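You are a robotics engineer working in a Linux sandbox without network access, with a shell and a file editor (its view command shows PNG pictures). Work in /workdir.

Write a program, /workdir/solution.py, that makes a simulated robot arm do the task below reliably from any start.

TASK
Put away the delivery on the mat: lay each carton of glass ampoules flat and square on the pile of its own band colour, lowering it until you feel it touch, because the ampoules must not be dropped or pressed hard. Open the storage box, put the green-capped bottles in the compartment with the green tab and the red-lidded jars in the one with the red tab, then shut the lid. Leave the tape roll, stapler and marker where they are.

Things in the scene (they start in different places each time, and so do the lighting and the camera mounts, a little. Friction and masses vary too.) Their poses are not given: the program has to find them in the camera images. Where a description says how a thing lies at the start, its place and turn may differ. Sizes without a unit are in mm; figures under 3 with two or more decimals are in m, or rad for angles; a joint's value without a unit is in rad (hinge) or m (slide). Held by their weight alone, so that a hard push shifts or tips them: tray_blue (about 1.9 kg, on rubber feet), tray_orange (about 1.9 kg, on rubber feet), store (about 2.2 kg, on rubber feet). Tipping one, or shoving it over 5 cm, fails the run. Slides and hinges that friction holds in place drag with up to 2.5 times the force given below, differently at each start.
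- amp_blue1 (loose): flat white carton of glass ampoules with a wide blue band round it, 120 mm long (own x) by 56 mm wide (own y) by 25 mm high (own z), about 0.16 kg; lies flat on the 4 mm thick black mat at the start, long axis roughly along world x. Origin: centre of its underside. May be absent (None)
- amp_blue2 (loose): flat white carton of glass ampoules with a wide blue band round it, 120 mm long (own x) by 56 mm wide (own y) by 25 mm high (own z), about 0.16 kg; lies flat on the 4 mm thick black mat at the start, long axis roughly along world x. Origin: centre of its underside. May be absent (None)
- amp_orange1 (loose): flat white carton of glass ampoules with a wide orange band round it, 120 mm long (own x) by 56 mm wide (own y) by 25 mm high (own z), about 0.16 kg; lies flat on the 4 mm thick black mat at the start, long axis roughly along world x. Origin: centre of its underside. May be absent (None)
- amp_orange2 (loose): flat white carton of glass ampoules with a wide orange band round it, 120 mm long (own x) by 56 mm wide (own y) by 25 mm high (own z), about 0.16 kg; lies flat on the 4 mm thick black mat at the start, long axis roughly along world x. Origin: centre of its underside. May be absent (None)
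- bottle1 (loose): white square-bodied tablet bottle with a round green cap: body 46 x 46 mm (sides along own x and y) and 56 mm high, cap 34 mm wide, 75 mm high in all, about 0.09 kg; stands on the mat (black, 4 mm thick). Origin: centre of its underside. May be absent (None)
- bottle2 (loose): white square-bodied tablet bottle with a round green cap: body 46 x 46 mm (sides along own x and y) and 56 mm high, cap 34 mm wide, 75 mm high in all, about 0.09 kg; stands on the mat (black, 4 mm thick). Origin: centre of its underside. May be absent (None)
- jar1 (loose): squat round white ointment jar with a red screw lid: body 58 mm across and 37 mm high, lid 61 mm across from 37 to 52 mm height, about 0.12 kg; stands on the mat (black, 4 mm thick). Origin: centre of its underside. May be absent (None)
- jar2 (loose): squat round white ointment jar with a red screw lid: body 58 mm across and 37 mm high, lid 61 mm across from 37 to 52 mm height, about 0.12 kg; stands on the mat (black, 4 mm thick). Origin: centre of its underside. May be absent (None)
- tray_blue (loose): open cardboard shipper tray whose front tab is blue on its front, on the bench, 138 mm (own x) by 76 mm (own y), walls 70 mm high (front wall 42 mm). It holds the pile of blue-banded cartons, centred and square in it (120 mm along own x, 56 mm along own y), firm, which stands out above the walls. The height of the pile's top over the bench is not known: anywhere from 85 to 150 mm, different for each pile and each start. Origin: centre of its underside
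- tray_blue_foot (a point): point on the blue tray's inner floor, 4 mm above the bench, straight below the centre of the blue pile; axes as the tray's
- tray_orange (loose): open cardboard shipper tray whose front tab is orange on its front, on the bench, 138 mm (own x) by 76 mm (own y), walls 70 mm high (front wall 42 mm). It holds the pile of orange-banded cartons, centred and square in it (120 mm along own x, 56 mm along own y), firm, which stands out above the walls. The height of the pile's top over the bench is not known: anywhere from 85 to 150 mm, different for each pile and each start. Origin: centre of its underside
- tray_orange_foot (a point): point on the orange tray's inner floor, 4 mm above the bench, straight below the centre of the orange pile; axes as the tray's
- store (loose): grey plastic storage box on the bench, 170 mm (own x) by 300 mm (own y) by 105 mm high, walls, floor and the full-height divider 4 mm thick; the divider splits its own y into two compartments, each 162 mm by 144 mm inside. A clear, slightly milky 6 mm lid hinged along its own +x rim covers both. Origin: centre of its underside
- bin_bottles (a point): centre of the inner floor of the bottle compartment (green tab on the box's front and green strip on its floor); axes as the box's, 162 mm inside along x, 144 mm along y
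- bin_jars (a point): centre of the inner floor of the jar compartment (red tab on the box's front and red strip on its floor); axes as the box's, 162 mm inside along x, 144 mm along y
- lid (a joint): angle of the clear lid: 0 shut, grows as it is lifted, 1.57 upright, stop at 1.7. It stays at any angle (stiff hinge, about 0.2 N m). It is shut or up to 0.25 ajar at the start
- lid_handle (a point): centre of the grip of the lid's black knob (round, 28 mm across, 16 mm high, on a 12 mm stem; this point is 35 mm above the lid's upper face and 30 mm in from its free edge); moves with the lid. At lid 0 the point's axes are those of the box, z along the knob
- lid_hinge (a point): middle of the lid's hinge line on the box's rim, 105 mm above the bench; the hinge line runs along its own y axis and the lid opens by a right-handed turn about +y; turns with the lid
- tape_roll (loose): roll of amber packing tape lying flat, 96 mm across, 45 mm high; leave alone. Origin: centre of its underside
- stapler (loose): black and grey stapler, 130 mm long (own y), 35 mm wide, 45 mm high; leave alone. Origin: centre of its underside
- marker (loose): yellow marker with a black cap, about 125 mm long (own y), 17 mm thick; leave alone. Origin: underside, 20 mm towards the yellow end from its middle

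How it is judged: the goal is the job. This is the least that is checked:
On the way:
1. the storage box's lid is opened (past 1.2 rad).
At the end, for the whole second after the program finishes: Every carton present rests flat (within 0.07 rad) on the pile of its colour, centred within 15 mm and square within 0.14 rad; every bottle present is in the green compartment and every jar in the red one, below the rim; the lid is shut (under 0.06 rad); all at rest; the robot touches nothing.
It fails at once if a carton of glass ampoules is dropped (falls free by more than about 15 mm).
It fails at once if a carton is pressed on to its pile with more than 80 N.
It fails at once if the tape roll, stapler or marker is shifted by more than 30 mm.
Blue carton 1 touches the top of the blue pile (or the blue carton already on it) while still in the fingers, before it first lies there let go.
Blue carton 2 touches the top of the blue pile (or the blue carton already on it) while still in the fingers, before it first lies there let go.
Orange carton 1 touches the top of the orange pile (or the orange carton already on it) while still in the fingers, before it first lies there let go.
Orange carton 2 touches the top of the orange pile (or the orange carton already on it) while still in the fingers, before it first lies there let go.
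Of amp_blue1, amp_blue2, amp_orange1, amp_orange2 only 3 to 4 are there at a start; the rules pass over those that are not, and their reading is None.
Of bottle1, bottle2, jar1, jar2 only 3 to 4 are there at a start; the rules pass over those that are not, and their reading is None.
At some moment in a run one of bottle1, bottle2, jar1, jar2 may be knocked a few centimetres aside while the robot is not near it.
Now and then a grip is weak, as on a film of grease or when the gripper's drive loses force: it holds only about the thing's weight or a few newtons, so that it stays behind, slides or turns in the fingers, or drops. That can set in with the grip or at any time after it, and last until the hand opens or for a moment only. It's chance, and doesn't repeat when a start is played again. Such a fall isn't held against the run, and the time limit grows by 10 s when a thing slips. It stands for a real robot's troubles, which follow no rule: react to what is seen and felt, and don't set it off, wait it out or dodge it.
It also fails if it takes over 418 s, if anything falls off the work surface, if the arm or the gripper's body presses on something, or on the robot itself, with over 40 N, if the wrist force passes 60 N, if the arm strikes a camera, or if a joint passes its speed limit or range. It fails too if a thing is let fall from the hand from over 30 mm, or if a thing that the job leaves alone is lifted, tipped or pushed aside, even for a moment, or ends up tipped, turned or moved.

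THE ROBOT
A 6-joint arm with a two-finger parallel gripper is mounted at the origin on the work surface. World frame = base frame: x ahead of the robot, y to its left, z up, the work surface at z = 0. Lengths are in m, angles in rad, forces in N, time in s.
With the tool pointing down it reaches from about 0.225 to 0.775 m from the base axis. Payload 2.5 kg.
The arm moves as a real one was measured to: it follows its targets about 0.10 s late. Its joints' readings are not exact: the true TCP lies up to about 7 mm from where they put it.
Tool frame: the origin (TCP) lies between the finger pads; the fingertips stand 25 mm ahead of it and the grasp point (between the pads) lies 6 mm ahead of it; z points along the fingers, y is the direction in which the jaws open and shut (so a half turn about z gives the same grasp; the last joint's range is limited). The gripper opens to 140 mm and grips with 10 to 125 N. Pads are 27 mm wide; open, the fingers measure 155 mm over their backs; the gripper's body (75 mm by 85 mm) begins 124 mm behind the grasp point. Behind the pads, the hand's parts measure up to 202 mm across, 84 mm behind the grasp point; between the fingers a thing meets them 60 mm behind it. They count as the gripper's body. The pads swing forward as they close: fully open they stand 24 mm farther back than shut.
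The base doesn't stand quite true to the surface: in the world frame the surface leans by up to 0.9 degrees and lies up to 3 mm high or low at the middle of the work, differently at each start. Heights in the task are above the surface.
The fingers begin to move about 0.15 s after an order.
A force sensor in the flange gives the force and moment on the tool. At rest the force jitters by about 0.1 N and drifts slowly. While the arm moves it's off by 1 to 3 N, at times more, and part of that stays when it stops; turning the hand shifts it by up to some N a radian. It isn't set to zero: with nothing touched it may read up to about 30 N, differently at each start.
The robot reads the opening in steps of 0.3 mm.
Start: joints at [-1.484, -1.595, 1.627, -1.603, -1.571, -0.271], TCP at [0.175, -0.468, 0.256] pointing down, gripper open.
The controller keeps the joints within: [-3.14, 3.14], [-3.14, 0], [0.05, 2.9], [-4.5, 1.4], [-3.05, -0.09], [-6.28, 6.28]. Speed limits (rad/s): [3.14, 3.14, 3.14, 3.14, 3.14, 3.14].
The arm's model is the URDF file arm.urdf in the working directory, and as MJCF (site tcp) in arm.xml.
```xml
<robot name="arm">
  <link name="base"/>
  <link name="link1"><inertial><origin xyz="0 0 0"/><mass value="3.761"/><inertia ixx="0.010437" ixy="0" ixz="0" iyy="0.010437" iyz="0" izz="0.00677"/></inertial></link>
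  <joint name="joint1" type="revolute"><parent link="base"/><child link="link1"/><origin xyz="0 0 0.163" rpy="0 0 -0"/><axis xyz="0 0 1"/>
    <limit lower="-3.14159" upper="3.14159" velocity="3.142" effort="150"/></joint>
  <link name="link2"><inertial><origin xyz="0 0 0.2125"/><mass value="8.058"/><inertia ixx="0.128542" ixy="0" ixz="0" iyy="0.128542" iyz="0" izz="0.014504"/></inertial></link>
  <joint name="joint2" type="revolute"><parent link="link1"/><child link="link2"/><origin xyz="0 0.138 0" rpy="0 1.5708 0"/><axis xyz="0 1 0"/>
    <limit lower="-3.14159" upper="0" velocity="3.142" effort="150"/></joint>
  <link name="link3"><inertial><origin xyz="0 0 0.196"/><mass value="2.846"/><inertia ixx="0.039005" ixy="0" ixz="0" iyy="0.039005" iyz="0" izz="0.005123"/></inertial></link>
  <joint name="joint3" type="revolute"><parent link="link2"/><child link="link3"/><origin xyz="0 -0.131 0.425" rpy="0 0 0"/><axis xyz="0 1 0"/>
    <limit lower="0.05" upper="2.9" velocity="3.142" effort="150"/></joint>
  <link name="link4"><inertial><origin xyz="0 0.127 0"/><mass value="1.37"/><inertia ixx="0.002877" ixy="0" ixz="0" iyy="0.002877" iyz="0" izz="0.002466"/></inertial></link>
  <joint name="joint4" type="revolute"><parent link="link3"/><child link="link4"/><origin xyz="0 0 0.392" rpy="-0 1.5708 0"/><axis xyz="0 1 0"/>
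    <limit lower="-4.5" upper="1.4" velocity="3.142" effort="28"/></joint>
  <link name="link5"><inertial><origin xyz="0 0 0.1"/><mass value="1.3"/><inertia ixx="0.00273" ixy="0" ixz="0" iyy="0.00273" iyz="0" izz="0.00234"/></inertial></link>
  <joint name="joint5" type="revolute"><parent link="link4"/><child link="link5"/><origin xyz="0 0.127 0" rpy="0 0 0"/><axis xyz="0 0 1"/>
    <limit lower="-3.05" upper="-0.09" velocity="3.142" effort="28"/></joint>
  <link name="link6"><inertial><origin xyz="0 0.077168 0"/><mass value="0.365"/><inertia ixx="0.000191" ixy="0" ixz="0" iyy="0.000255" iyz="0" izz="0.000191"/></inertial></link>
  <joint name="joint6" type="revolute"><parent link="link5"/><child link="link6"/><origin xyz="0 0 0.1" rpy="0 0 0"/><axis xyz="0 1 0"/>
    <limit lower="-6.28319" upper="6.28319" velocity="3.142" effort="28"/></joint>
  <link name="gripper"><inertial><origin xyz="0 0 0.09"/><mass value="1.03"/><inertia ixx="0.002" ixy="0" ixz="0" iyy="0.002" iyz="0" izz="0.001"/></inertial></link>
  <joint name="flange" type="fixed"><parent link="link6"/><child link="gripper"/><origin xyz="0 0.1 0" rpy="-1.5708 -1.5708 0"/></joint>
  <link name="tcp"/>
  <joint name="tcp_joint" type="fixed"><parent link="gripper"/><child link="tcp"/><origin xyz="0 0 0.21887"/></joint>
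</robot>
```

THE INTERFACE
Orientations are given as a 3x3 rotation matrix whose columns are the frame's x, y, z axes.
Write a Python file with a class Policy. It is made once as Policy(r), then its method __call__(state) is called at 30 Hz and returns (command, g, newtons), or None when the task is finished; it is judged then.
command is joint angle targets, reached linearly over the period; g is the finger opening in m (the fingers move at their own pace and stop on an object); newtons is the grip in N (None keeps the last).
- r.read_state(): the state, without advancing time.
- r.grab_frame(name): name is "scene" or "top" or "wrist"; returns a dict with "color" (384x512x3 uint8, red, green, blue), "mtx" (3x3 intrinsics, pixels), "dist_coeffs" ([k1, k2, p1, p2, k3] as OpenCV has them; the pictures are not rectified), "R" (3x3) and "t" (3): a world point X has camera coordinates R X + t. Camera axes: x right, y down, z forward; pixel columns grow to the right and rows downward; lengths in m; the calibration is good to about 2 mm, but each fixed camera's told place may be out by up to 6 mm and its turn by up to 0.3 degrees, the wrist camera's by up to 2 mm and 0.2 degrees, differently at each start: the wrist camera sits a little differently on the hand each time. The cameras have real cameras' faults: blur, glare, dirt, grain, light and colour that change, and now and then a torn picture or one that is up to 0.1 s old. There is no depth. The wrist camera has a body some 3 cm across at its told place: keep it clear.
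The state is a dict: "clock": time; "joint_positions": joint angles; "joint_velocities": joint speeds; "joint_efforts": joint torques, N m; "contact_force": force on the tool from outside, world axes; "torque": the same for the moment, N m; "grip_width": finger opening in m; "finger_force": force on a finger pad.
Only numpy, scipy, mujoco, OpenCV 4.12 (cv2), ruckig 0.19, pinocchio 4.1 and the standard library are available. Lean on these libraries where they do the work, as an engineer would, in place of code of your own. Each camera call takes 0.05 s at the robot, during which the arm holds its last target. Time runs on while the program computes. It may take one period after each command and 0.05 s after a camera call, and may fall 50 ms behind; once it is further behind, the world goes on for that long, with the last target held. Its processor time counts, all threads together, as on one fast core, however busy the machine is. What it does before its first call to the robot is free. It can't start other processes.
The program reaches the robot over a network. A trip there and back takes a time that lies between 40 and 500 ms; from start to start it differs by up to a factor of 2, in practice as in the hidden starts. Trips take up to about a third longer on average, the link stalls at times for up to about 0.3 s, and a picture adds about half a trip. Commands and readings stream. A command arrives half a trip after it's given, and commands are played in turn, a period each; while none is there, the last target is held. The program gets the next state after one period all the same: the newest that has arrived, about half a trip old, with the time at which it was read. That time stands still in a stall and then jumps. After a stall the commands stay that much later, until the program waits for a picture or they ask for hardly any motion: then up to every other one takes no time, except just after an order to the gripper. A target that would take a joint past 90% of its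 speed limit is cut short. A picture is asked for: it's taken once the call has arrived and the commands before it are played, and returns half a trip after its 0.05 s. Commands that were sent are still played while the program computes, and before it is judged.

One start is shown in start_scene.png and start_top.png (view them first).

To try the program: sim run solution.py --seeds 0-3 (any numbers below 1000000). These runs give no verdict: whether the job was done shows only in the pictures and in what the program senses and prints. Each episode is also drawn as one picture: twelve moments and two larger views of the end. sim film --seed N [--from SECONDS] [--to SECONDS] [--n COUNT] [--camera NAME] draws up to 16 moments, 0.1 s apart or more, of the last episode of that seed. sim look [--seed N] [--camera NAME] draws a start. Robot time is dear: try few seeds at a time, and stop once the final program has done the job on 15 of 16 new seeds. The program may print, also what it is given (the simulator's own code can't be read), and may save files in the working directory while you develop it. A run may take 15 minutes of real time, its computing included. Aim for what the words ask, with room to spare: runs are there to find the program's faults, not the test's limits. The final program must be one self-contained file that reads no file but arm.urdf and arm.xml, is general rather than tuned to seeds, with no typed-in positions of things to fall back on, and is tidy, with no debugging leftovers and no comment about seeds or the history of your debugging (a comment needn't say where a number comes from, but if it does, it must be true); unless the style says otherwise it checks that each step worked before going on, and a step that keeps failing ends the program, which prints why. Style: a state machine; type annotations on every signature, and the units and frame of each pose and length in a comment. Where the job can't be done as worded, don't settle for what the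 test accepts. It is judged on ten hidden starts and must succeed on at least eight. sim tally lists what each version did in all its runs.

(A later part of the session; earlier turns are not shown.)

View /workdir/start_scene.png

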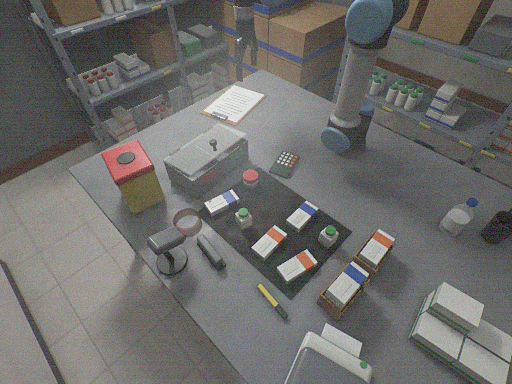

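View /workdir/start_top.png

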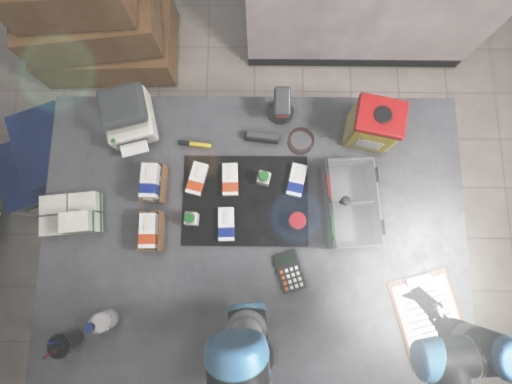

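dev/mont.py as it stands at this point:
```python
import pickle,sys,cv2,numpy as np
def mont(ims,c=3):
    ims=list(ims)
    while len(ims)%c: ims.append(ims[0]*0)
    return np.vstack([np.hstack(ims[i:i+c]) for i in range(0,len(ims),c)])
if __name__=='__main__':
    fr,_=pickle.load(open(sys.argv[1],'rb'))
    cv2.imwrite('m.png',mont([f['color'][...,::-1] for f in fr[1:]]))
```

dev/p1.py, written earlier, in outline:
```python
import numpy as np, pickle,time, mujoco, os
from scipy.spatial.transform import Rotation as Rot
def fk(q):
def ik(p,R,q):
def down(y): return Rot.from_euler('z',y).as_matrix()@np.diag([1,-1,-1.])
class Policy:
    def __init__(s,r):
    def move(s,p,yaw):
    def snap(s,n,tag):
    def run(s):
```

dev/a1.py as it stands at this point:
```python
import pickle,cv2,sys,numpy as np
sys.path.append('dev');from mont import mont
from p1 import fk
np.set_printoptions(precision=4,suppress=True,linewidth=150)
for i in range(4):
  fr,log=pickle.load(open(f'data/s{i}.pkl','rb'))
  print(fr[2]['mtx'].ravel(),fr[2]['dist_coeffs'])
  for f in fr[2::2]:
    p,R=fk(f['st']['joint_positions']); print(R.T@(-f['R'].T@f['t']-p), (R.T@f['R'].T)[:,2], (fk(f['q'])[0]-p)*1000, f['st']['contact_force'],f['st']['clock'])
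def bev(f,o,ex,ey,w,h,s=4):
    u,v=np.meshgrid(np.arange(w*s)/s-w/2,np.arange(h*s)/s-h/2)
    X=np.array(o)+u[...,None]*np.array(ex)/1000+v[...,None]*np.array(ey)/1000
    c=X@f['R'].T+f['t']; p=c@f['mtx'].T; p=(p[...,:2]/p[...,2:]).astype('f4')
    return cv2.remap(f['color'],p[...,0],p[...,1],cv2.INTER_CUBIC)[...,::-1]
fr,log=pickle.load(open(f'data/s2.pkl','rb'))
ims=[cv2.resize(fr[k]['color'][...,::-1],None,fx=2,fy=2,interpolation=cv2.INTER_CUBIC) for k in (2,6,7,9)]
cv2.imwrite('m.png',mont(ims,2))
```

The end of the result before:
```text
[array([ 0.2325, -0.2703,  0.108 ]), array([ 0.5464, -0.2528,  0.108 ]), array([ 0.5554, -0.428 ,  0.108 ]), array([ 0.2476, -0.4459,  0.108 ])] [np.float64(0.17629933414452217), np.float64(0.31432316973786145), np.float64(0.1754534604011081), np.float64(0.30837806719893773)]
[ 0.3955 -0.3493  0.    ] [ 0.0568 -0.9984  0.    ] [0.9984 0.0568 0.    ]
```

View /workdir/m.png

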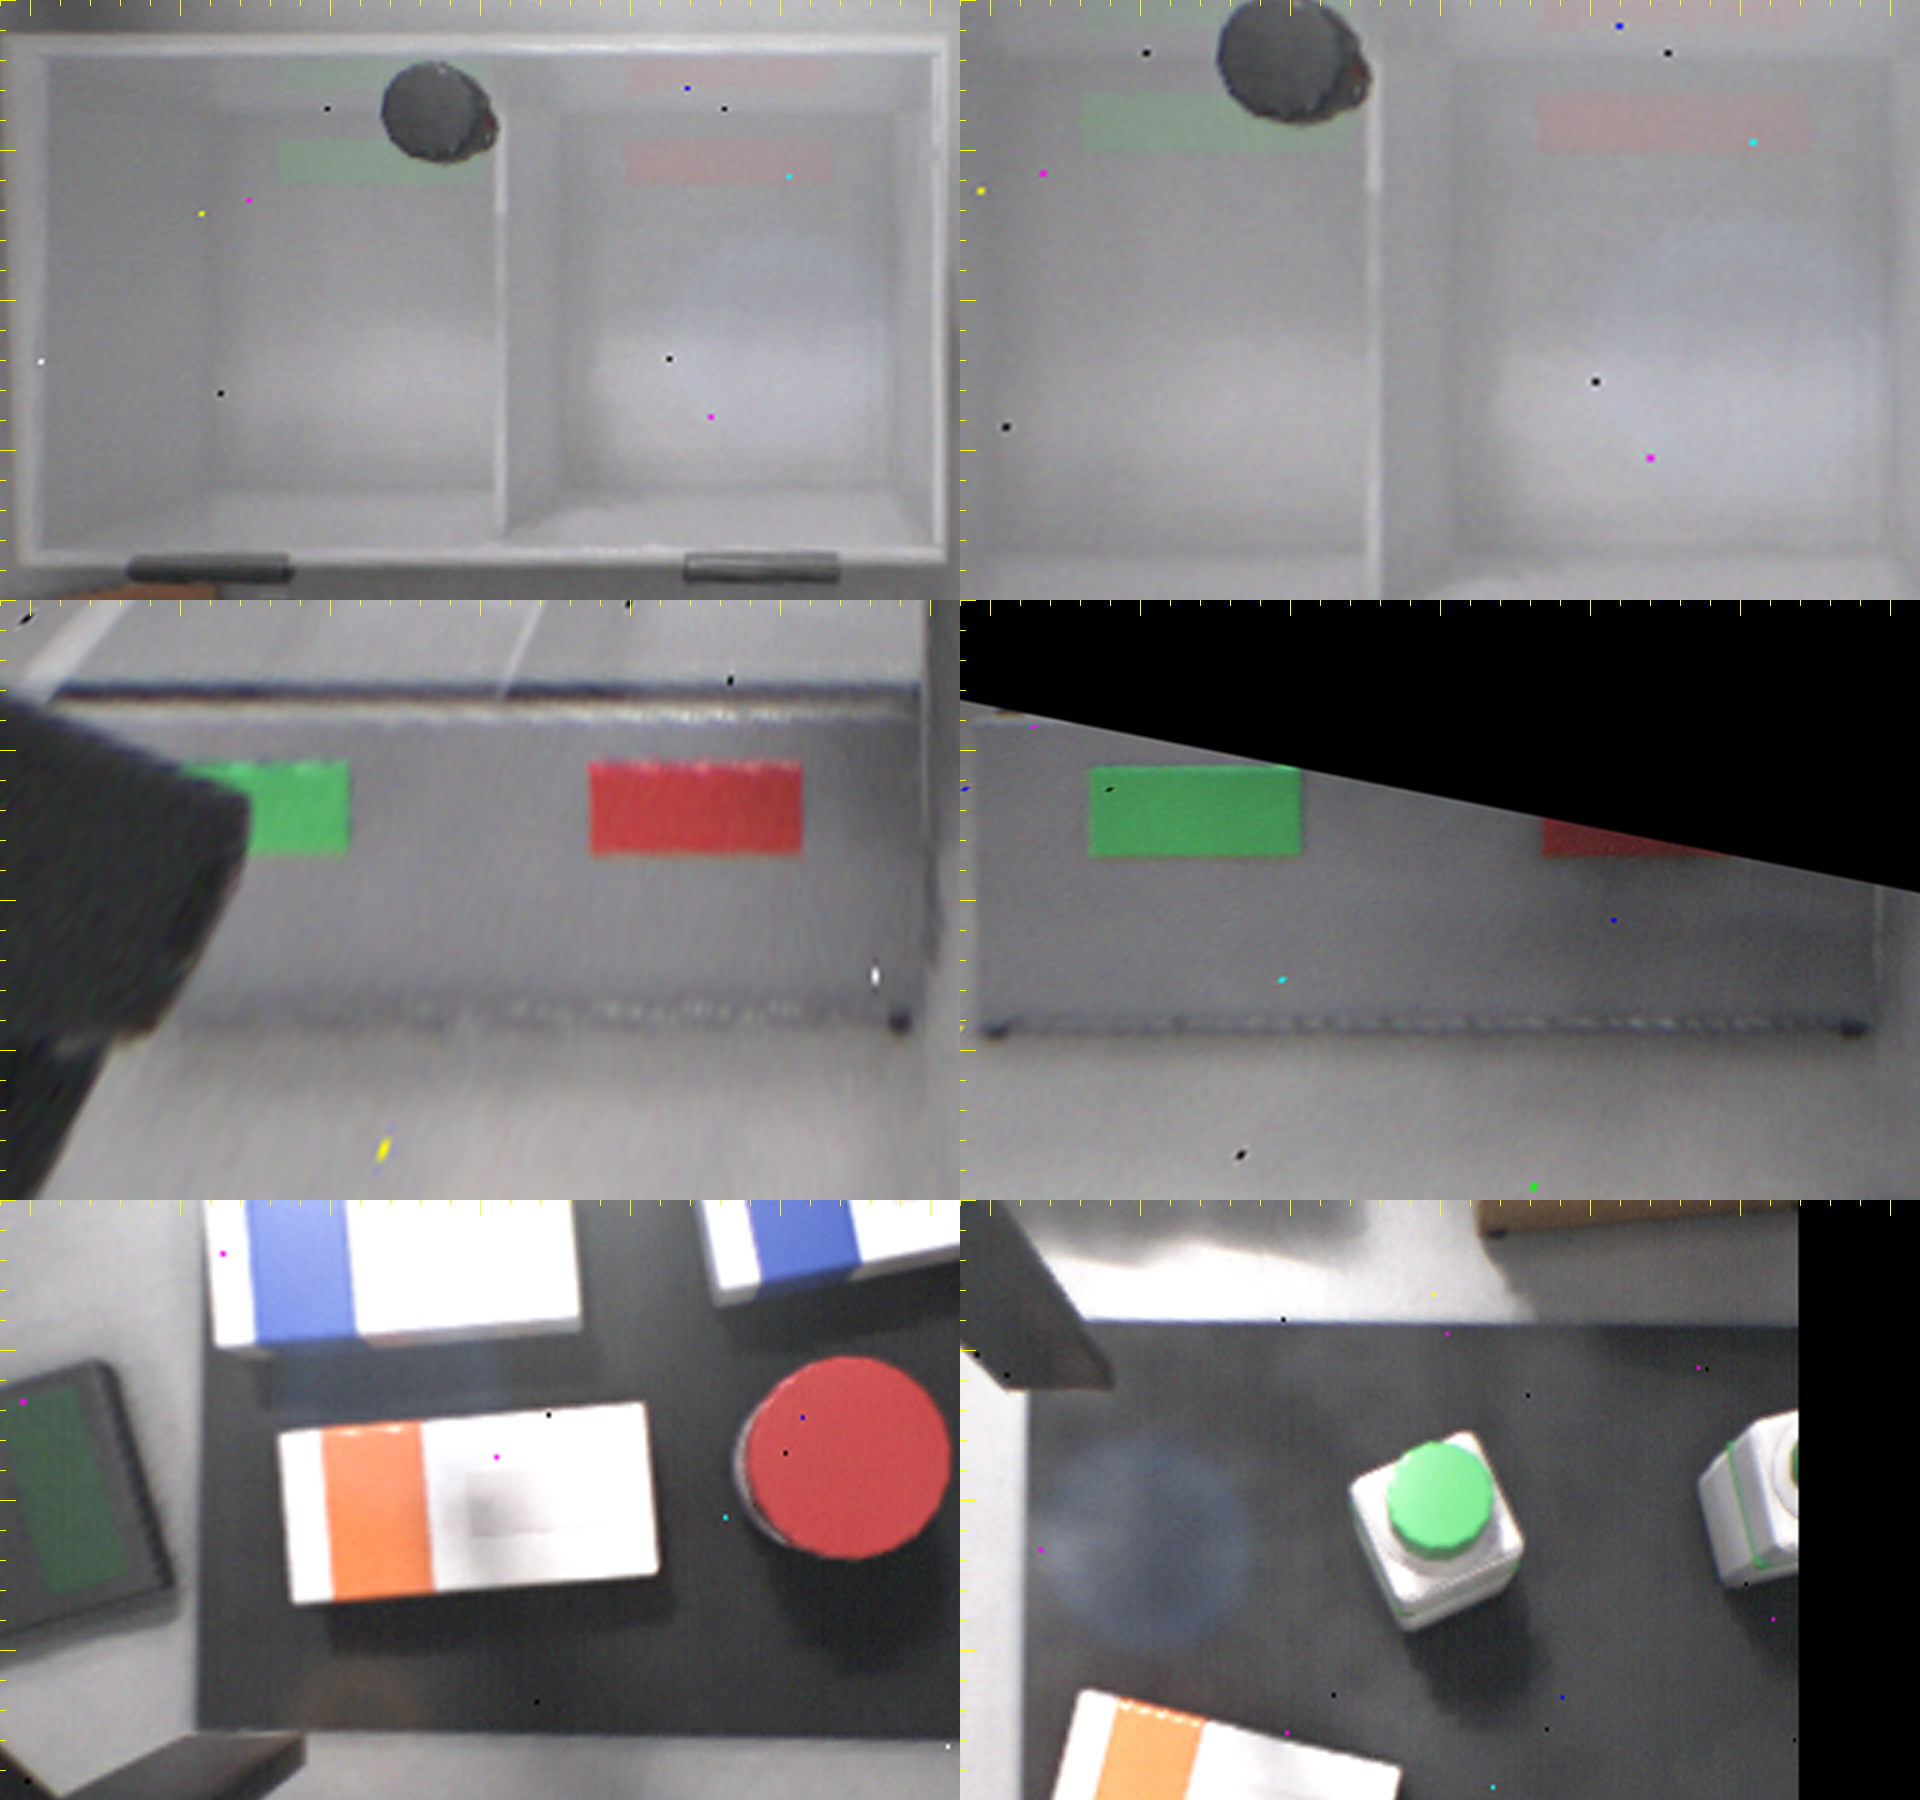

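```bash
cd /workdir; cat > dev/part1.py <<'E'
"""Put away a pharmacy delivery: cartons on their piles, bottles and jars in the box.

Conventions: lengths in m, angles in rad, forces in N, times in s. Poses are in the
world (robot base) frame unless a comment names another. A thing's own frame has its
origin at the centre of its underside as it rests, z up. The hand always points down;
its yaw is the heading of the tool's x axis, the side the wrist camera is on.

The file has four parts: outline models, vision, clearances, and the state machine.
"""
from __future__ import annotations

from collections import Counter
from collections.abc import Callable, Generator, Iterable, Sequence
from dataclasses import dataclass, replace
from enum import Enum, IntEnum, auto
from itertools import product
from typing import Any

import cv2
import mujoco
import numpy as np
import ruckig
from scipy import ndimage
from scipy.spatial.transform import Rotation

cv2.setNumThreads(1)

Array = np.ndarray
EX, EY, EZ = np.eye(3)

# Sizes (m), each in the thing's own frame.
MAT_TOP = 0.004
CARTON = np.array([0.120, 0.056, 0.025])
BAND_X = (-0.046, -0.012)                   # where the coloured band runs round a carton
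TRAY = np.array([0.138, 0.076, 0.070])
PILE_TOPS = (0.085, 0.150)                  # range of a pile's height at the start
BOX = np.array([0.170, 0.300, 0.105])
WALL = 0.004                                # the box's walls, floor and divider
BIN_Y = 0.074                               # compartment centres, either side of the divider
HINGE = np.array([0.085, 0.0, 0.105])       # box frame
KNOB = np.array([-0.140, 0.0, 0.041])       # from the hinge, in the lid's frame
KNOB_WIDTH = 0.028


def turn(axis: Array, angle: float | Array) -> Array:
    """Rotation matrix (or a stack of them) by angle (rad) about a unit axis."""
    return Rotation.from_rotvec(np.multiply.outer(angle, axis)).as_matrix()


def wrap(angle: float, period: float = 2 * np.pi) -> float:
    """The equivalent of angle (rad) that is nearest to zero."""
    return (angle + period / 2) % period - period / 2


# --------------------------------------------------------------------------------------
# Outline models
# --------------------------------------------------------------------------------------

class Tone(IntEnum):
    """Picture channels; every modelled edge has more of its tone on its inner side."""
    RED = 0
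    GREEN = 1
    BLUE = 2
    ORANGE = 3
    LIGHT = 4
    DARK = 5


COLOURS = (Tone.RED, Tone.GREEN, Tone.BLUE, Tone.ORANGE)
CARTON_COLOURS = (Tone.BLUE, Tone.ORANGE)
CONTAINER_COLOURS = (Tone.RED, Tone.GREEN)
NAMES = {Tone.RED: "jar", Tone.GREEN: "bottle",
         Tone.BLUE: "blue carton", Tone.ORANGE: "orange carton"}


@dataclass(frozen=True)
class Edges:
    """Sample points along a model's edges, in the model's own frame."""
    point: Array    # (n, 3) m
    along: Array    # (n, 3) direction of the edge
    inward: Array   # (n, 3) direction to the side that has the tone
    face_a: Array   # (n, 3) normals of the two faces that meet in the edge
    face_b: Array
    tone: Array     # (n,)
    crease: Array   # (n,) weight while both faces are seen; on the silhouette it is 1

    def __add__(self, other: Edges) -> Edges:
        return Edges(*(np.concatenate(pair)
                       for pair in zip(vars(self).values(), vars(other).values())))

    def only(self, keep: Array) -> Edges:
        return Edges(*(column[keep] for column in vars(self).values()))

    def moved(self, rot: Array, shift: Sequence[float] | Array) -> Edges:
        """The edges turned by rot, then shifted (m)."""
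        return Edges(self.point @ rot.T + shift, self.along @ rot.T, self.inward @ rot.T,
                     self.face_a @ rot.T, self.face_b @ rot.T, self.tone, self.crease)


def segment(start: Array, end: Array, inward: Array, faces: tuple[Array, Array],
            tone: Tone, crease: float) -> Edges:
    """One straight edge from start to end (m, model frame), sampled about every 9 mm."""
    length = np.linalg.norm(end - start)
    count = max(1, round(length / 0.009))
    points = start + np.outer((np.arange(count) + 0.5) / count, end - start)
    vectors = (np.tile(v, (count, 1)) for v in ((end - start) / length, inward, *faces))
    return Edges(points, *vectors, np.full(count, int(tone)), np.full(count, crease))


def join(parts: Iterable[Edges]) -> Edges:
    first, *rest = parts
    return sum(rest, first)


def rectangle(length: float, width: float) -> Array:
    """Corners (m, anticlockwise in the xy plane) of a centred rectangle."""
    return np.array([[1, 1, 0], [-1, 1, 0], [-1, -1, 0], [1, -1, 0]]) * [length / 2, width / 2, 0]


def circle(diameter: float, sides: int = 20) -> Array:
    """Corners (m) of a polygon whose sides touch a centred circle in the xy plane."""
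    return turn(EZ, np.arange(sides) * 2 * np.pi / sides) @ EX * diameter / 2 / np.cos(np.pi / sides)


def prism(corners: Array, low: float, high: float, tone: Tone, crease: float = 0.0) -> Edges:
    """Edges of an upright convex prism between two heights (m); crease is for its top."""
    sides = np.cross(np.roll(corners, -1, axis=0) - corners, EZ)
    sides /= np.linalg.norm(sides, axis=1, keepdims=True)
    parts = []
    for i, (a, b) in enumerate(zip(corners, np.roll(corners, -1, axis=0))):
        side, last = sides[i], sides[i - 1]
        parts += [segment(a + high * EZ, b + high * EZ, -side - 0.05 * EZ, (side, EZ), tone, crease),
                  segment(a + low * EZ, b + low * EZ, EZ - side, (side, -EZ), tone, 0.0),
                  segment(a + low * EZ, a + high * EZ, -side - last, (side, last), tone, 0.0)]
    return join(parts)


def patch(length: float, width: float, tone: Tone) -> Edges:
    """Border of a rectangle (m) painted on the xy plane and facing +z."""
    corners = rectangle(length, width)
    return join(segment(a, b, np.cross(EZ, b - a), (EZ, EZ), tone, 1.0)
                for a, b in zip(corners, np.roll(corners, -1, axis=0)))


def carton_edges(colour: Tone, crease: float) -> Edges:
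    body = prism(rectangle(*CARTON[:2]), 0.0, CARTON[2], Tone.LIGHT, crease)
    in_band = (body.point[:, 0] > BAND_X[0]) & (body.point[:, 0] < BAND_X[1])
    body = replace(body, tone=np.where(in_band, int(colour), body.tone))
    half = CARTON[1] / 2
    return body + join(segment(np.array([x, -half, CARTON[2]]), np.array([x, half, CARTON[2]]),
                               inward, (EZ, EZ), colour, 1.0)
                       for x, inward in zip(BAND_X, (EX, -EX)))


@dataclass(frozen=True)
class Shape:
    """One way in which one kind of thing rests. Lengths in m, in the thing's own frame."""
    colour: Tone
    edges: Edges
    spot: Array                 # centre of the coloured patch
    size: Array                 # length, width, height
    symmetry: float             # turn (rad) after which it looks the same; 0 if round
    grip_x: float = 0.0         # where along x it is gripped, jaws along y
    grip_z: float = 0.0         # height of the fingertips when it is gripped


def carton_shape(colour: Tone) -> Shape:
    return Shape(colour, carton_edges(colour, 0.0), np.array([np.mean(BAND_X), 0, CARTON[2]]),
                 CARTON, 2 * np.pi, grip_z=0.008)


def pile_shape(colour: Tone) -> Shape:
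    """The top carton of a pile, of which only the upper face has an outline."""
    edges = carton_edges(colour, 0.4)
    return replace(carton_shape(colour), edges=edges.only(edges.point[:, 2] > CARTON[2] - 1e-6))


def bottle_shapes() -> list[Shape]:
    """A bottle standing, and lying with its cap towards +x."""
    corner = np.array([[0.023, 0.019, 0], [0.019, 0.023, 0]])
    square = np.concatenate([corner @ turn(EZ, k * np.pi / 2).T for k in range(4)])
    edges = prism(square, 0.001, 0.054, Tone.LIGHT) + prism(circle(0.034, 16), 0.060, 0.075, Tone.GREEN)
    lying = edges.moved(turn(EY, np.pi / 2), [-0.0375, 0, 0.023])
    return [Shape(Tone.GREEN, edges, 0.073 * EZ, np.array([0.046, 0.046, 0.075]), np.pi / 2,
                  grip_z=0.032),
            Shape(Tone.GREEN, lying, np.array([0.030, 0, 0.032]), np.array([0.075, 0.046, 0.046]),
                  2 * np.pi, grip_x=-0.008, grip_z=0.014)]


def jar_shapes() -> list[Shape]:
    """A jar standing, upside down, and on its side with its lid towards +y."""
    body = prism(circle(0.058), 0.0, 0.037, Tone.LIGHT)
    edges = body.only(body.point[:, 2] < 0.036) + prism(circle(0.061), 0.037, 0.052, Tone.RED)
    size = np.array([0.061, 0.061, 0.052])
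    return [Shape(Tone.RED, edges, 0.052 * EZ, size, 0.0, grip_z=0.034),
            Shape(Tone.RED, edges.moved(turn(EX, np.pi), 0.052 * EZ), 0.010 * EZ, size, 0.0,
                  grip_z=0.028),
            Shape(Tone.RED, edges.moved(turn(EX, -np.pi / 2), [0, -0.026, 0.030]),
                  np.array([0, 0.020, 0.045]), np.array([0.061, 0.052, 0.061]), 2 * np.pi,
                  grip_z=0.024)]


def box_shape(red_side: int) -> Shape:
    """The box's two tabs and two hinge barrels; the red tab is at own y of sign red_side."""
    facing_front = turn(EY, -np.pi / 2)
    red, green = (np.array([-BOX[0] / 2 - 0.001, side * BIN_Y, 0.070]) for side in (red_side, -red_side))
    barrel = prism(circle(0.009, 8), -0.025, 0.025, Tone.DARK)
    edges = join([patch(0.030, 0.070, Tone.RED).moved(facing_front, red),
                  patch(0.030, 0.070, Tone.GREEN).moved(facing_front, green),
                  *(barrel.moved(turn(EX, np.pi / 2), HINGE + [0.002, y, 0]) for y in (-0.09, 0.09))])
    return Shape(Tone.RED, edges, red, BOX, 2 * np.pi)


RESTING = {Tone.RED: jar_shapes(), Tone.GREEN: bottle_shapes(),      # the usual way first
           **{colour: [carton_shape(colour)] for colour in CARTON_COLOURS}}
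PILES = {colour: pile_shape(colour) for colour in CARTON_COLOURS}
BOXES = [box_shape(1), box_shape(-1)]
KNOB_EDGES = prism(circle(KNOB_WIDTH, 16), -0.008, 0.008, Tone.DARK)   # about the grip's centre


@dataclass(frozen=True, eq=False)
class Thing:
    shape: Shape
    pos: Array      # m, world
    yaw: float      # rad, heading of its own x axis
    score: float    # 0 to 1, how well its outline matched the pictures

    def at(self, offset: Sequence[float] | Array) -> Array:
        """World position (m) of a point given in the thing's own frame."""
        return self.pos + turn(EZ, self.yaw) @ offset

    def local(self, point: Array) -> Array:
        """A world point (m) in the thing's own frame."""
        return (point - self.pos) @ turn(EZ, self.yaw)

    @property
    def top(self) -> float:
        """World height (m) of its upper face."""
        return self.pos[2] + self.shape.size[2]


# --------------------------------------------------------------------------------------
# Vision
# --------------------------------------------------------------------------------------

HUES = {Tone.RED: (-30, -18, 7, 14), Tone.GREEN: (85, 105, 160, 175),    # trapezoids, degrees
        Tone.BLUE: (180, 195, 245, 260), Tone.ORANGE: (7, 14, 52, 64)}
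GRID = 0.004            # m, cell of the plan-view maps
HALF_CONTRAST = 20.0    # grey levels across an edge that count as half a match
MIN_SCORE = 0.42        # least match of a thing's coloured edges


class View:
    """A rectified picture split into tone channels, with its camera."""

    def __init__(self, frame: dict[str, Any], hidden: Iterable[Array] = ()) -> None:
        """hidden holds the corners (m, world) of convex bodies that block the view."""
        self.matrix = frame["mtx"] @ frame["R"]
        self.centre = -frame["R"].T @ frame["t"]    # m, world
        self.focal = frame["mtx"][0, 0]             # pixels
        image = cv2.undistort(cv2.medianBlur(frame["color"], 3), frame["mtx"], frame["dist_coeffs"])
        self.tones = self._split(image.astype(np.float32))
        self.clear = np.zeros(image.shape[:2], np.uint8)
        self.clear[4:-4, 4:-4] = 1
        for corners in hidden:
            cv2.fillConvexPoly(self.clear, cv2.convexHull(self.project(corners)[0].astype(np.int32)), 0)

    @staticmethod
    def _split(image: Array) -> Array:
        """Even out the colour cast and the exposure, and return one plane per Tone."""
        pixels = image[::4, ::4].reshape(-1, 3)
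        top, bottom = pixels.max(axis=1), pixels.min(axis=1)
        grey = pixels[(bottom > 45) & (top < 245) & (bottom > 0.6 * top)]
        level = np.median(grey, axis=0) if len(grey) > 200 else np.full(3, 150, np.float32)
        balance = level.mean() / level
        image = np.minimum(image * balance, 255 * balance.min()) * np.clip(150 / level.mean(), 1, 1.8)
        hue, saturation, value = cv2.split(cv2.cvtColor(image.astype(np.float32), cv2.COLOR_RGB2HSV))
        hue[hue > 300] -= 360
        chroma = saturation * value
        planes = [chroma * np.interp(hue, HUES[colour], (0, 1, 1, 0)) for colour in COLOURS]
        return np.array(planes + [value - chroma, -value], np.float32)

    def project(self, points: Array) -> tuple[Array, Array]:
        """Pixels (..., 2) and depths (m) of world points (m)."""
        ray = (points - self.centre) @ self.matrix.T
        depth = np.maximum(ray[..., 2], 1e-3)
        return ray[..., :2] / depth[..., None], depth

    def index(self, pixels: Array) -> tuple[Array, Array]:
        """Row and column of the nearest pixel of the picture."""
        rows, columns = self.clear.shape
        return (np.clip(pixels[..., 1] + 0.5, 0, rows - 1).astype(int),
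                np.clip(pixels[..., 0] + 0.5, 0, columns - 1).astype(int))

    def outline(self, edges: Edges, rot: Array, pos: Array) -> tuple[Array, Array, Array, Array]:
        """Pixels, inward unit normals, weights and depths (m) of the edges' samples.

        rot (3, 3) is the model's turn and pos (b, 3) a batch of places (m, world).
        """
        edges = edges.moved(rot, np.zeros(3))
        points = edges.point + pos[:, None]
        pixels, depth = self.project(points)
        eye = self.centre - pos
        seen_a, seen_b = (eye @ face.T > (face * edges.point).sum(axis=1)
                          for face in (edges.face_a, edges.face_b))
        weight = ((seen_a ^ seen_b) + (seen_a & seen_b) * edges.crease) * self.clear[self.index(pixels)]
        plane = np.cross(edges.along, points - self.centre)
        inward = np.where((seen_a ^ seen_b)[..., None], -edges.face_a - edges.face_b, edges.inward)
        normal = (plane @ np.linalg.inv(self.matrix))[..., :2]
        normal *= (np.sign((plane * inward).sum(axis=-1)) / (np.linalg.norm(normal, axis=-1) + 1e-12))[..., None]
        return pixels, normal, weight, depth


def match(edges: Edges, rot: Array, pos: Array, views: Sequence[View], reach: float) -> Array:
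    """How well (0 to 1) the pictures step up in tone across the edges, for each place in pos.

    pos is (b, 3) in m, world; the tones are read reach (m) to either side of each edge.
    """
    total, count = np.zeros(len(pos)), np.full(len(pos), 3.0)
    for view in views:
        pixels, normal, weight, depth = view.outline(edges, rot, pos)
        step = normal * np.maximum(reach * view.focal / depth, 1.5)[..., None]
        inner, outer = (view.tones[(edges.tone, *view.index(pixels + side * step))] for side in (1, -1))
        rise = np.maximum(inner - np.where(edges.tone < Tone.LIGHT, 1.3, 1.0) * outer, 0)
        total += (weight * rise / (rise + HALF_CONTRAST)).sum(axis=1)
        count += weight.sum(axis=1)
    return total / count


def find_edges(view: View, edges: Edges, rot: Array, pos: Array,
               reach: float) -> tuple[Array, Array, Array, Array, Array]:
    """Look up to reach (m) to either side of the model's edges for those in the picture.

    Returns the samples (m, from pos along world axes), the pixels found, the normals,
    the weights, and +1 or -1 for whether the inner side is the brighter.
    """
    pixels, normal, weight, depth = (a[0] for a in view.outline(edges, rot, pos[None]))
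    span = max(2.0, reach * view.focal / float(np.median(depth)))
    offsets = np.arange(-np.ceil(min(span, 12)) - 1.5, np.ceil(min(span, 12)) + 1.6, 0.5)
    line = pixels[:, None] + offsets[:, None] * normal[:, None]
    columns, rows = line[..., 0].astype(np.float32), line[..., 1].astype(np.float32)
    profiles = np.array([cv2.remap(plane, columns, rows, cv2.INTER_LINEAR) for plane in view.tones])
    slopes = ndimage.gaussian_filter1d(profiles, 1.6, axis=2, order=1, mode="nearest")
    each = np.arange(len(pixels))
    slope = slopes[edges.tone, each]
    peak = 1 + np.argmax((slope * np.exp(-0.5 * (offsets / span) ** 2))[:, 1:-1], axis=1)
    before, best, after = (slope[each, peak + k] for k in (-1, 0, 1))
    fraction = np.clip(0.5 * (after - before) / np.maximum(2 * best - before - after, 1e-6), -1, 1)
    found = pixels + (offsets[peak] + 0.5 * fraction)[:, None] * normal
    weight = weight * (best > 1.0) * best / (np.abs(best) + 5.0)
    return edges.point @ rot.T, found, normal, weight, -np.sign(slopes[Tone.DARK, each, peak])


def refine(edges: Edges, rot: Array, pos: Array, views: Sequence[View],
           spread: Sequence[float]) -> tuple[Array, Array]:
    """Fit a model's turn and place (m, world) to the edges in the pictures.

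    spread is how far the given pose may be out: x, y, z (m) and turns about the world's
    axes (rad). A seventh unknown takes up the growth (pixels) of bright areas by blur.
    """
    prior = np.diag(1 / np.array([*spread, 0.4]) ** 2)
    change = np.zeros(7)
    for reach in (0.007, 0.006, 0.004, 0.003, 0.002, 0.002):
        turned = Rotation.from_rotvec(change[3:6]).as_matrix() @ rot
        hessian, gradient = prior.copy(), -prior @ change
        for view in views:
            arm, found, normal, weight, brighter = find_edges(view, edges, turned, pos + change[:3], reach)
            pixels, depth = view.project(pos + change[:3] + arm)
            by_shift = (normal @ view.matrix[:2]
                        - (normal * pixels).sum(axis=1)[:, None] * view.matrix[2]) / depth[:, None]
            jacobian = np.c_[by_shift, np.cross(arm, by_shift), -brighter]
            error = ((found - pixels) * normal).sum(axis=1) + brighter * change[6]
            weight = weight / (1 + (error * depth / (0.5 * reach * view.focal)) ** 2)
            hessian += jacobian.T @ (weight[:, None] * jacobian)
            gradient += jacobian.T @ (weight * error)
        change += np.linalg.solve(hessian, gradient)
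    return Rotation.from_rotvec(change[3:6]).as_matrix() @ rot, pos + change[:3]


def fit(shape: Shape, pos: Array, yaw: float, views: Sequence[View], height_spread: float) -> Thing:
    """Refine a rough pose (m, rad, world) whose height is good to height_spread (m)."""
    rot, pos = refine(shape.edges, turn(EZ, yaw), pos, views,
                      (0.02, 0.02, height_spread, 0.005, 0.005, 0.3 if shape.symmetry else 1e-4))
    coloured = shape.edges.tone < Tone.LIGHT
    colour_score, plain_score = (float(match(shape.edges.only(part), rot, pos[None], views, 0.003)[0])
                                 for part in (coloured, ~coloured))
    score = 0.7 * colour_score + 0.3 * plain_score if shape.symmetry else max(
        colour_score - 0.1, 0.7 * colour_score + 0.3 * plain_score)
    return Thing(shape, pos, float(np.arctan2(rot[1, 0], rot[0, 0])), score)


def plan_grid(centre: Array, half: Sequence[float] | Array, step: float) -> Array:
    """Level grid (nx, ny, 3) of world points (m) reaching half (m) either way from centre."""
    xs, ys = (np.arange(-round(h / step), round(h / step) + 1) * step for h in half[:2])
    return centre + np.stack(np.meshgrid(xs, ys, 0.0, indexing="ij"), axis=-1)[:, :, 0]


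def colour_spots(colour: Tone, views: Sequence[View], centre: Array, half: Sequence[float] | Array,
                 heights: Sequence[float] | Array, count: int) -> list[Array]:
    """The places (m, world), at any of the heights, where the views best agree on a colour."""
    grid = np.array([plan_grid(np.array([*centre[:2], z]), half, GRID) for z in heights])
    votes, seen = np.zeros(grid.shape[:3]), np.full(grid.shape[:3], 0.5)
    for view in views:
        index = view.index(view.project(grid)[0])
        amount = np.maximum(view.tones[colour][index] - 15, 0)
        votes += view.clear[index] * amount / (amount + 40)
        seen += view.clear[index]
    votes = ndimage.gaussian_filter(votes / seen, (0, 2.5, 2.5))
    peaks = (votes == ndimage.maximum_filter(votes, (5, 9, 9))) & (votes > 0.06)
    return list(grid[peaks][np.argsort(-votes[peaks])[:count]])


def fit_at_spot(shape: Shape, spot: Array, views: Sequence[View], slack: float,
                height_spread: float) -> Thing:
    """The best pose of a shape whose coloured patch is within slack (m) of spot (m, world)."""
    sparse = shape.edges.only(np.arange(len(shape.edges.tone)) % 2 == 0 if shape.symmetry > np.pi
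                              else slice(None))
    places = plan_grid(spot, (slack, slack), 0.006).reshape(-1, 3)
    trials = []
    for yaw in np.arange(0, max(shape.symmetry, 0.1), np.pi / 15):
        rot = turn(EZ, yaw)
        scores = match(sparse, rot, places - rot @ shape.spot, views, 0.006)
        trials.append((scores.max(), yaw, places[scores.argmax()] - rot @ shape.spot))
    trials.sort(key=lambda trial: -trial[0])
    return max((fit(shape, pos, yaw, views, height_spread) for _, yaw, pos in trials[:2]),
               key=lambda thing: thing.score)


def distinct(things: Iterable[Thing]) -> list[Thing]:
    """The well matched things, best first, without those that lie inside a better one."""
    kept: list[Thing] = []
    for thing in sorted(things, key=lambda thing: -thing.score):
        if thing.score > MIN_SCORE and not any(
                (np.abs(other.local(thing.pos)[:2]) < other.shape.size[:2] / 2 + 0.012).all()
                for other in kept):
            kept.append(thing)
    return kept


def find_things(colours: Iterable[Tone], views: Sequence[View], centre: Array,
                half: Sequence[float] | Array, tumbled: bool = False) -> list[Thing]:
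    """Things that rest at centre's height, within half (m, world x and y) of centre (m, world).

    With tumbled, they are also looked for on their sides and upside down.
    """
    found = []
    for colour in colours:
        for shape in RESTING[colour] if tumbled else RESTING[colour][:1]:
            slack = 0.006 if shape is RESTING[colour][0] else 0.012 if shape.symmetry else 0.036
            for spot in colour_spots(colour, views, centre, half, [centre[2] + shape.spot[2]], 4):
                found.append(fit_at_spot(shape, spot, views, slack, 0.004))
    return distinct(found)


def find_pile(colour: Tone, views: Sequence[View], centre: Array,
              half: Sequence[float] | Array, tops: Array) -> Thing | None:
    """The top carton of a pile near centre (m, world), its upper face at one of tops (m)."""
    found = distinct(fit_at_spot(PILES[colour], spot, views, 0.012, 0.02)
                     for spot in colour_spots(colour, views, centre, half, tops, 6))
    return next((pile for pile in found if tops[0] - 0.01 < pile.top < tops[-1] + 0.01), None)


def find_box(views: Sequence[View], centre: Array, half: Sequence[float] | Array) -> Thing | None:
    """The storage box, by its red tab within half (m) of centre (m, world)."""
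    spots = colour_spots(Tone.RED, views, centre, half, [BOXES[0].spot[2]], 5)
    found = distinct(fit_at_spot(shape, spot, views, 0.018, 0.006) for spot in spots for shape in BOXES)
    return found[0] if found else None


def knob_pose(box: Thing, angle: float) -> tuple[Array, Array]:
    """Turn and place (m, world) of the knob's grip with the lid at angle (rad)."""
    return turn(EZ, box.yaw) @ turn(EY, angle), box.at(HINGE + turn(EY, angle) @ KNOB)


def find_knob(box: Thing, views: Sequence[View]) -> tuple[float, Array] | None:
    """The lid's angle (rad) and the place (m, world) of the knob's grip."""
    poses = [knob_pose(box, angle) for angle in np.arange(-0.03, 1.75, 0.03)]
    rot, pos = max(poses, key=lambda pose: match(KNOB_EDGES, pose[0], pose[1][None], views, 0.006)[0])
    rot, pos = refine(KNOB_EDGES, rot, pos, views, (0.004, 0.004, 0.004, 0.01, 0.01, 0.01))
    if match(KNOB_EDGES, rot, pos[None], views, 0.003)[0] < 0.3:
        return None
    x, _, z = box.local(pos) - HINGE
    return float(np.arctan2(z, -x) - np.arctan2(KNOB[2], -KNOB[0])), pos


def find_mat(view: View) -> tuple[Array, Array] | None:
    """Centre and half size (m, world) of the largest dark area within the arm's reach."""
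    grid = plan_grid(np.array([0.5, 0.0, MAT_TOP]), (0.3, 0.7), GRID)
    light = cv2.GaussianBlur(-view.tones[Tone.DARK], (0, 0), 1.0)[view.index(view.project(grid)[0])]
    dark = (light < 0.62 * np.median(light)).astype(np.uint8)
    solid = ndimage.binary_fill_holes(cv2.morphologyEx(dark, cv2.MORPH_CLOSE, np.ones((3, 3))))
    parts, count = ndimage.label(ndimage.binary_opening(solid, np.ones((3, 3))))
    if count == 0:
        return None
    largest = parts == 1 + np.argmax(np.bincount(parts.ravel())[1:])
    rows, columns = (np.flatnonzero(sums > 0.4 * sums.max())
                     for sums in (largest.sum(axis=1), largest.sum(axis=0)))
    low, high = grid[rows[0], columns[0]], grid[rows[-1], columns[-1]]
    return (low + high) / 2, (high - low) / 2


# --------------------------------------------------------------------------------------
# The hand's shape, and clearances
# --------------------------------------------------------------------------------------

OPEN = 0.140                                # m, the widest opening
CAMERA = np.array([0.081, 0.024, -0.199])   # m, tool frame: the wrist camera's nominal place


def pointing_down(yaw: float) -> Array:
    """The tool's orientation when it points down with its x axis at heading yaw (rad)."""
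    return turn(EZ, yaw) @ np.diag([1.0, -1.0, -1.0])


def tips_ahead(opening: float) -> float:
    """How far (m) the fingertips stand ahead of the TCP; they swing on 0.1 m links."""
    return 0.025 - 0.1 * (1 - np.sqrt(1 - (max(opening / 2 - 0.005, 0) / 0.1) ** 2))


def hand_parts(opening: float) -> list[Array]:
    """Corners (m, tool frame) of convex bodies that cover the fingers and the palm."""
    tip, pad = tips_ahead(opening), opening / 2
    pad_tip, pad_root = (0.015, pad - 0.002, pad + 0.009, tip + 0.002), (0.015, pad - 0.002, pad + 0.012, tip - 0.06)
    knuckle, elbow = (0.021, pad - 0.006, pad + 0.034, tip - 0.066), (0.021, 0.0, 0.075, -0.135)
    palm = (0.0375, 0.0, 0.045, -0.120)
    return [np.array([[x, side * y, z] for half, inner, outer, z in sections
                      for x in (-half, half) for y in (inner, outer)])
            for sections in ((pad_tip, pad_root), (knuckle, elbow), (palm, elbow)) for side in (-1, 1)]
E
cat > dev/t1.py <<'E'
import pickle,cv2,sys,numpy as np,time
sys.path.append('dev');from mont import mont
from p1 import fk
from part1 import *
np.set_printoptions(precision=4,suppress=True,linewidth=150)
def mk(f):
    p,R=fk(f['q']); v=View(f,[c@R.T+p for c in hand_parts(f.get('w',.14))] if f['name']=='wrist' else ()); v.img=f['color'][...,::-1].copy(); return v
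def draw(views,items,fn,s=1.3):
    ims=[]
    for v in views:
        im=v.img.copy(); im[v.clear==0,2]=120; im=cv2.resize(im,None,fx=s,fy=s,interpolation=cv2.INTER_CUBIC)
        for e,R,p in items:
            px,n,w,d=v.outline(e,R,p[None])
            for a in px[0][w[0]>0]: cv2.circle(im,tuple(((a+.5)*s*8-4).astype(int)),8,(255,0,255),-1,cv2.LINE_AA,3)
        ims.append(im)
    cv2.imwrite(fn,mont(ims))
def it(t): return (t.shape.edges,turn(EZ,t.yaw),t.pos)
def show(t): 
    if t is None: print(' None'); return
    print(' ',t.shape.colour.name,t.shape.size,t.pos,round(t.yaw,3),round(t.score,2))
if __name__=='__main__':
  for i in range(4):
    fr,log=pickle.load(open(f'data/s{i}.pkl','rb')); t0=time.process_time()
    V=[mk(f) for f in fr]; print('views',time.process_time()-t0)
    c,h=find_mat(V[0]); print(c,h); t0=time.process_time()
    W=[V[k] for k in (3,5,6,7,8,9)]
    th=find_things(COLOURS,W,c,h); print(time.process_time()-t0); t0=time.process_time()
    ps=[find_pile(k,W,c,(.25,.6),np.arange(.08,.161,.01)) for k in CARTON_COLOURS]; print(time.process_time()-t0); t0=time.process_time()
    b=find_box(W,c,(.25,.6)); print(time.process_time()-t0)
    for t in th+ps+[b]: show(t)
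    k=find_knob(b,V[2:5]); print(k, k[1]-knob_pose(b,k[0])[1])
    draw(W,[it(t) for t in th+ps+[b] if t]+[(KNOB_EDGES,knob_pose(b,k[0])[0],k[1])],f'm{i}.png')
E
OMP_NUM_THREADS=1 python dev/t1.py
```

View /workdir/m0.png

```text
views 0.20748171999999998
[ 0.548 -0.118  0.004] [0.16  0.078 0.   ]
0.4593663900000001
1.2167038399999999
2.237473439
  GREEN [0.046 0.046 0.075] [ 0.6111 -0.149   0.0073] 0.423 0.59
  BLUE [0.12  0.056 0.025] [ 0.614  -0.0245  0.0087] -0.036 0.54
  BLUE [0.12  0.056 0.025] [0.6047 0.3571 0.132 ] -0.022 0.67
 None
 None
Traceback (most recent call last):
  File "/workdir/dev/t1.py", line 31, in <module>
    k=find_knob(b,V[2:5]); print(k, k[1]-knob_pose(b,k[0])[1])
  File "/workdir/dev/part1.py", line 477, in find_knob
    poses = [knob_pose(box, angle) for angle in np.arange(-0.03, 1.75, 0.03)]
             ~~~~~~~~~^^^^^^^^^^^^
  File "/workdir/dev/part1.py", line 472, in knob_pose
    return turn(EZ, box.yaw) @ turn(EY, angle), box.at(HINGE + turn(EY, angle) @ KNOB)
                    ^^^^^^^
AttributeError: 'NoneType' object has no attribute 'yaw'
```

```text
The path /workdir/m0.png does not exist. Please provide a valid path.
```

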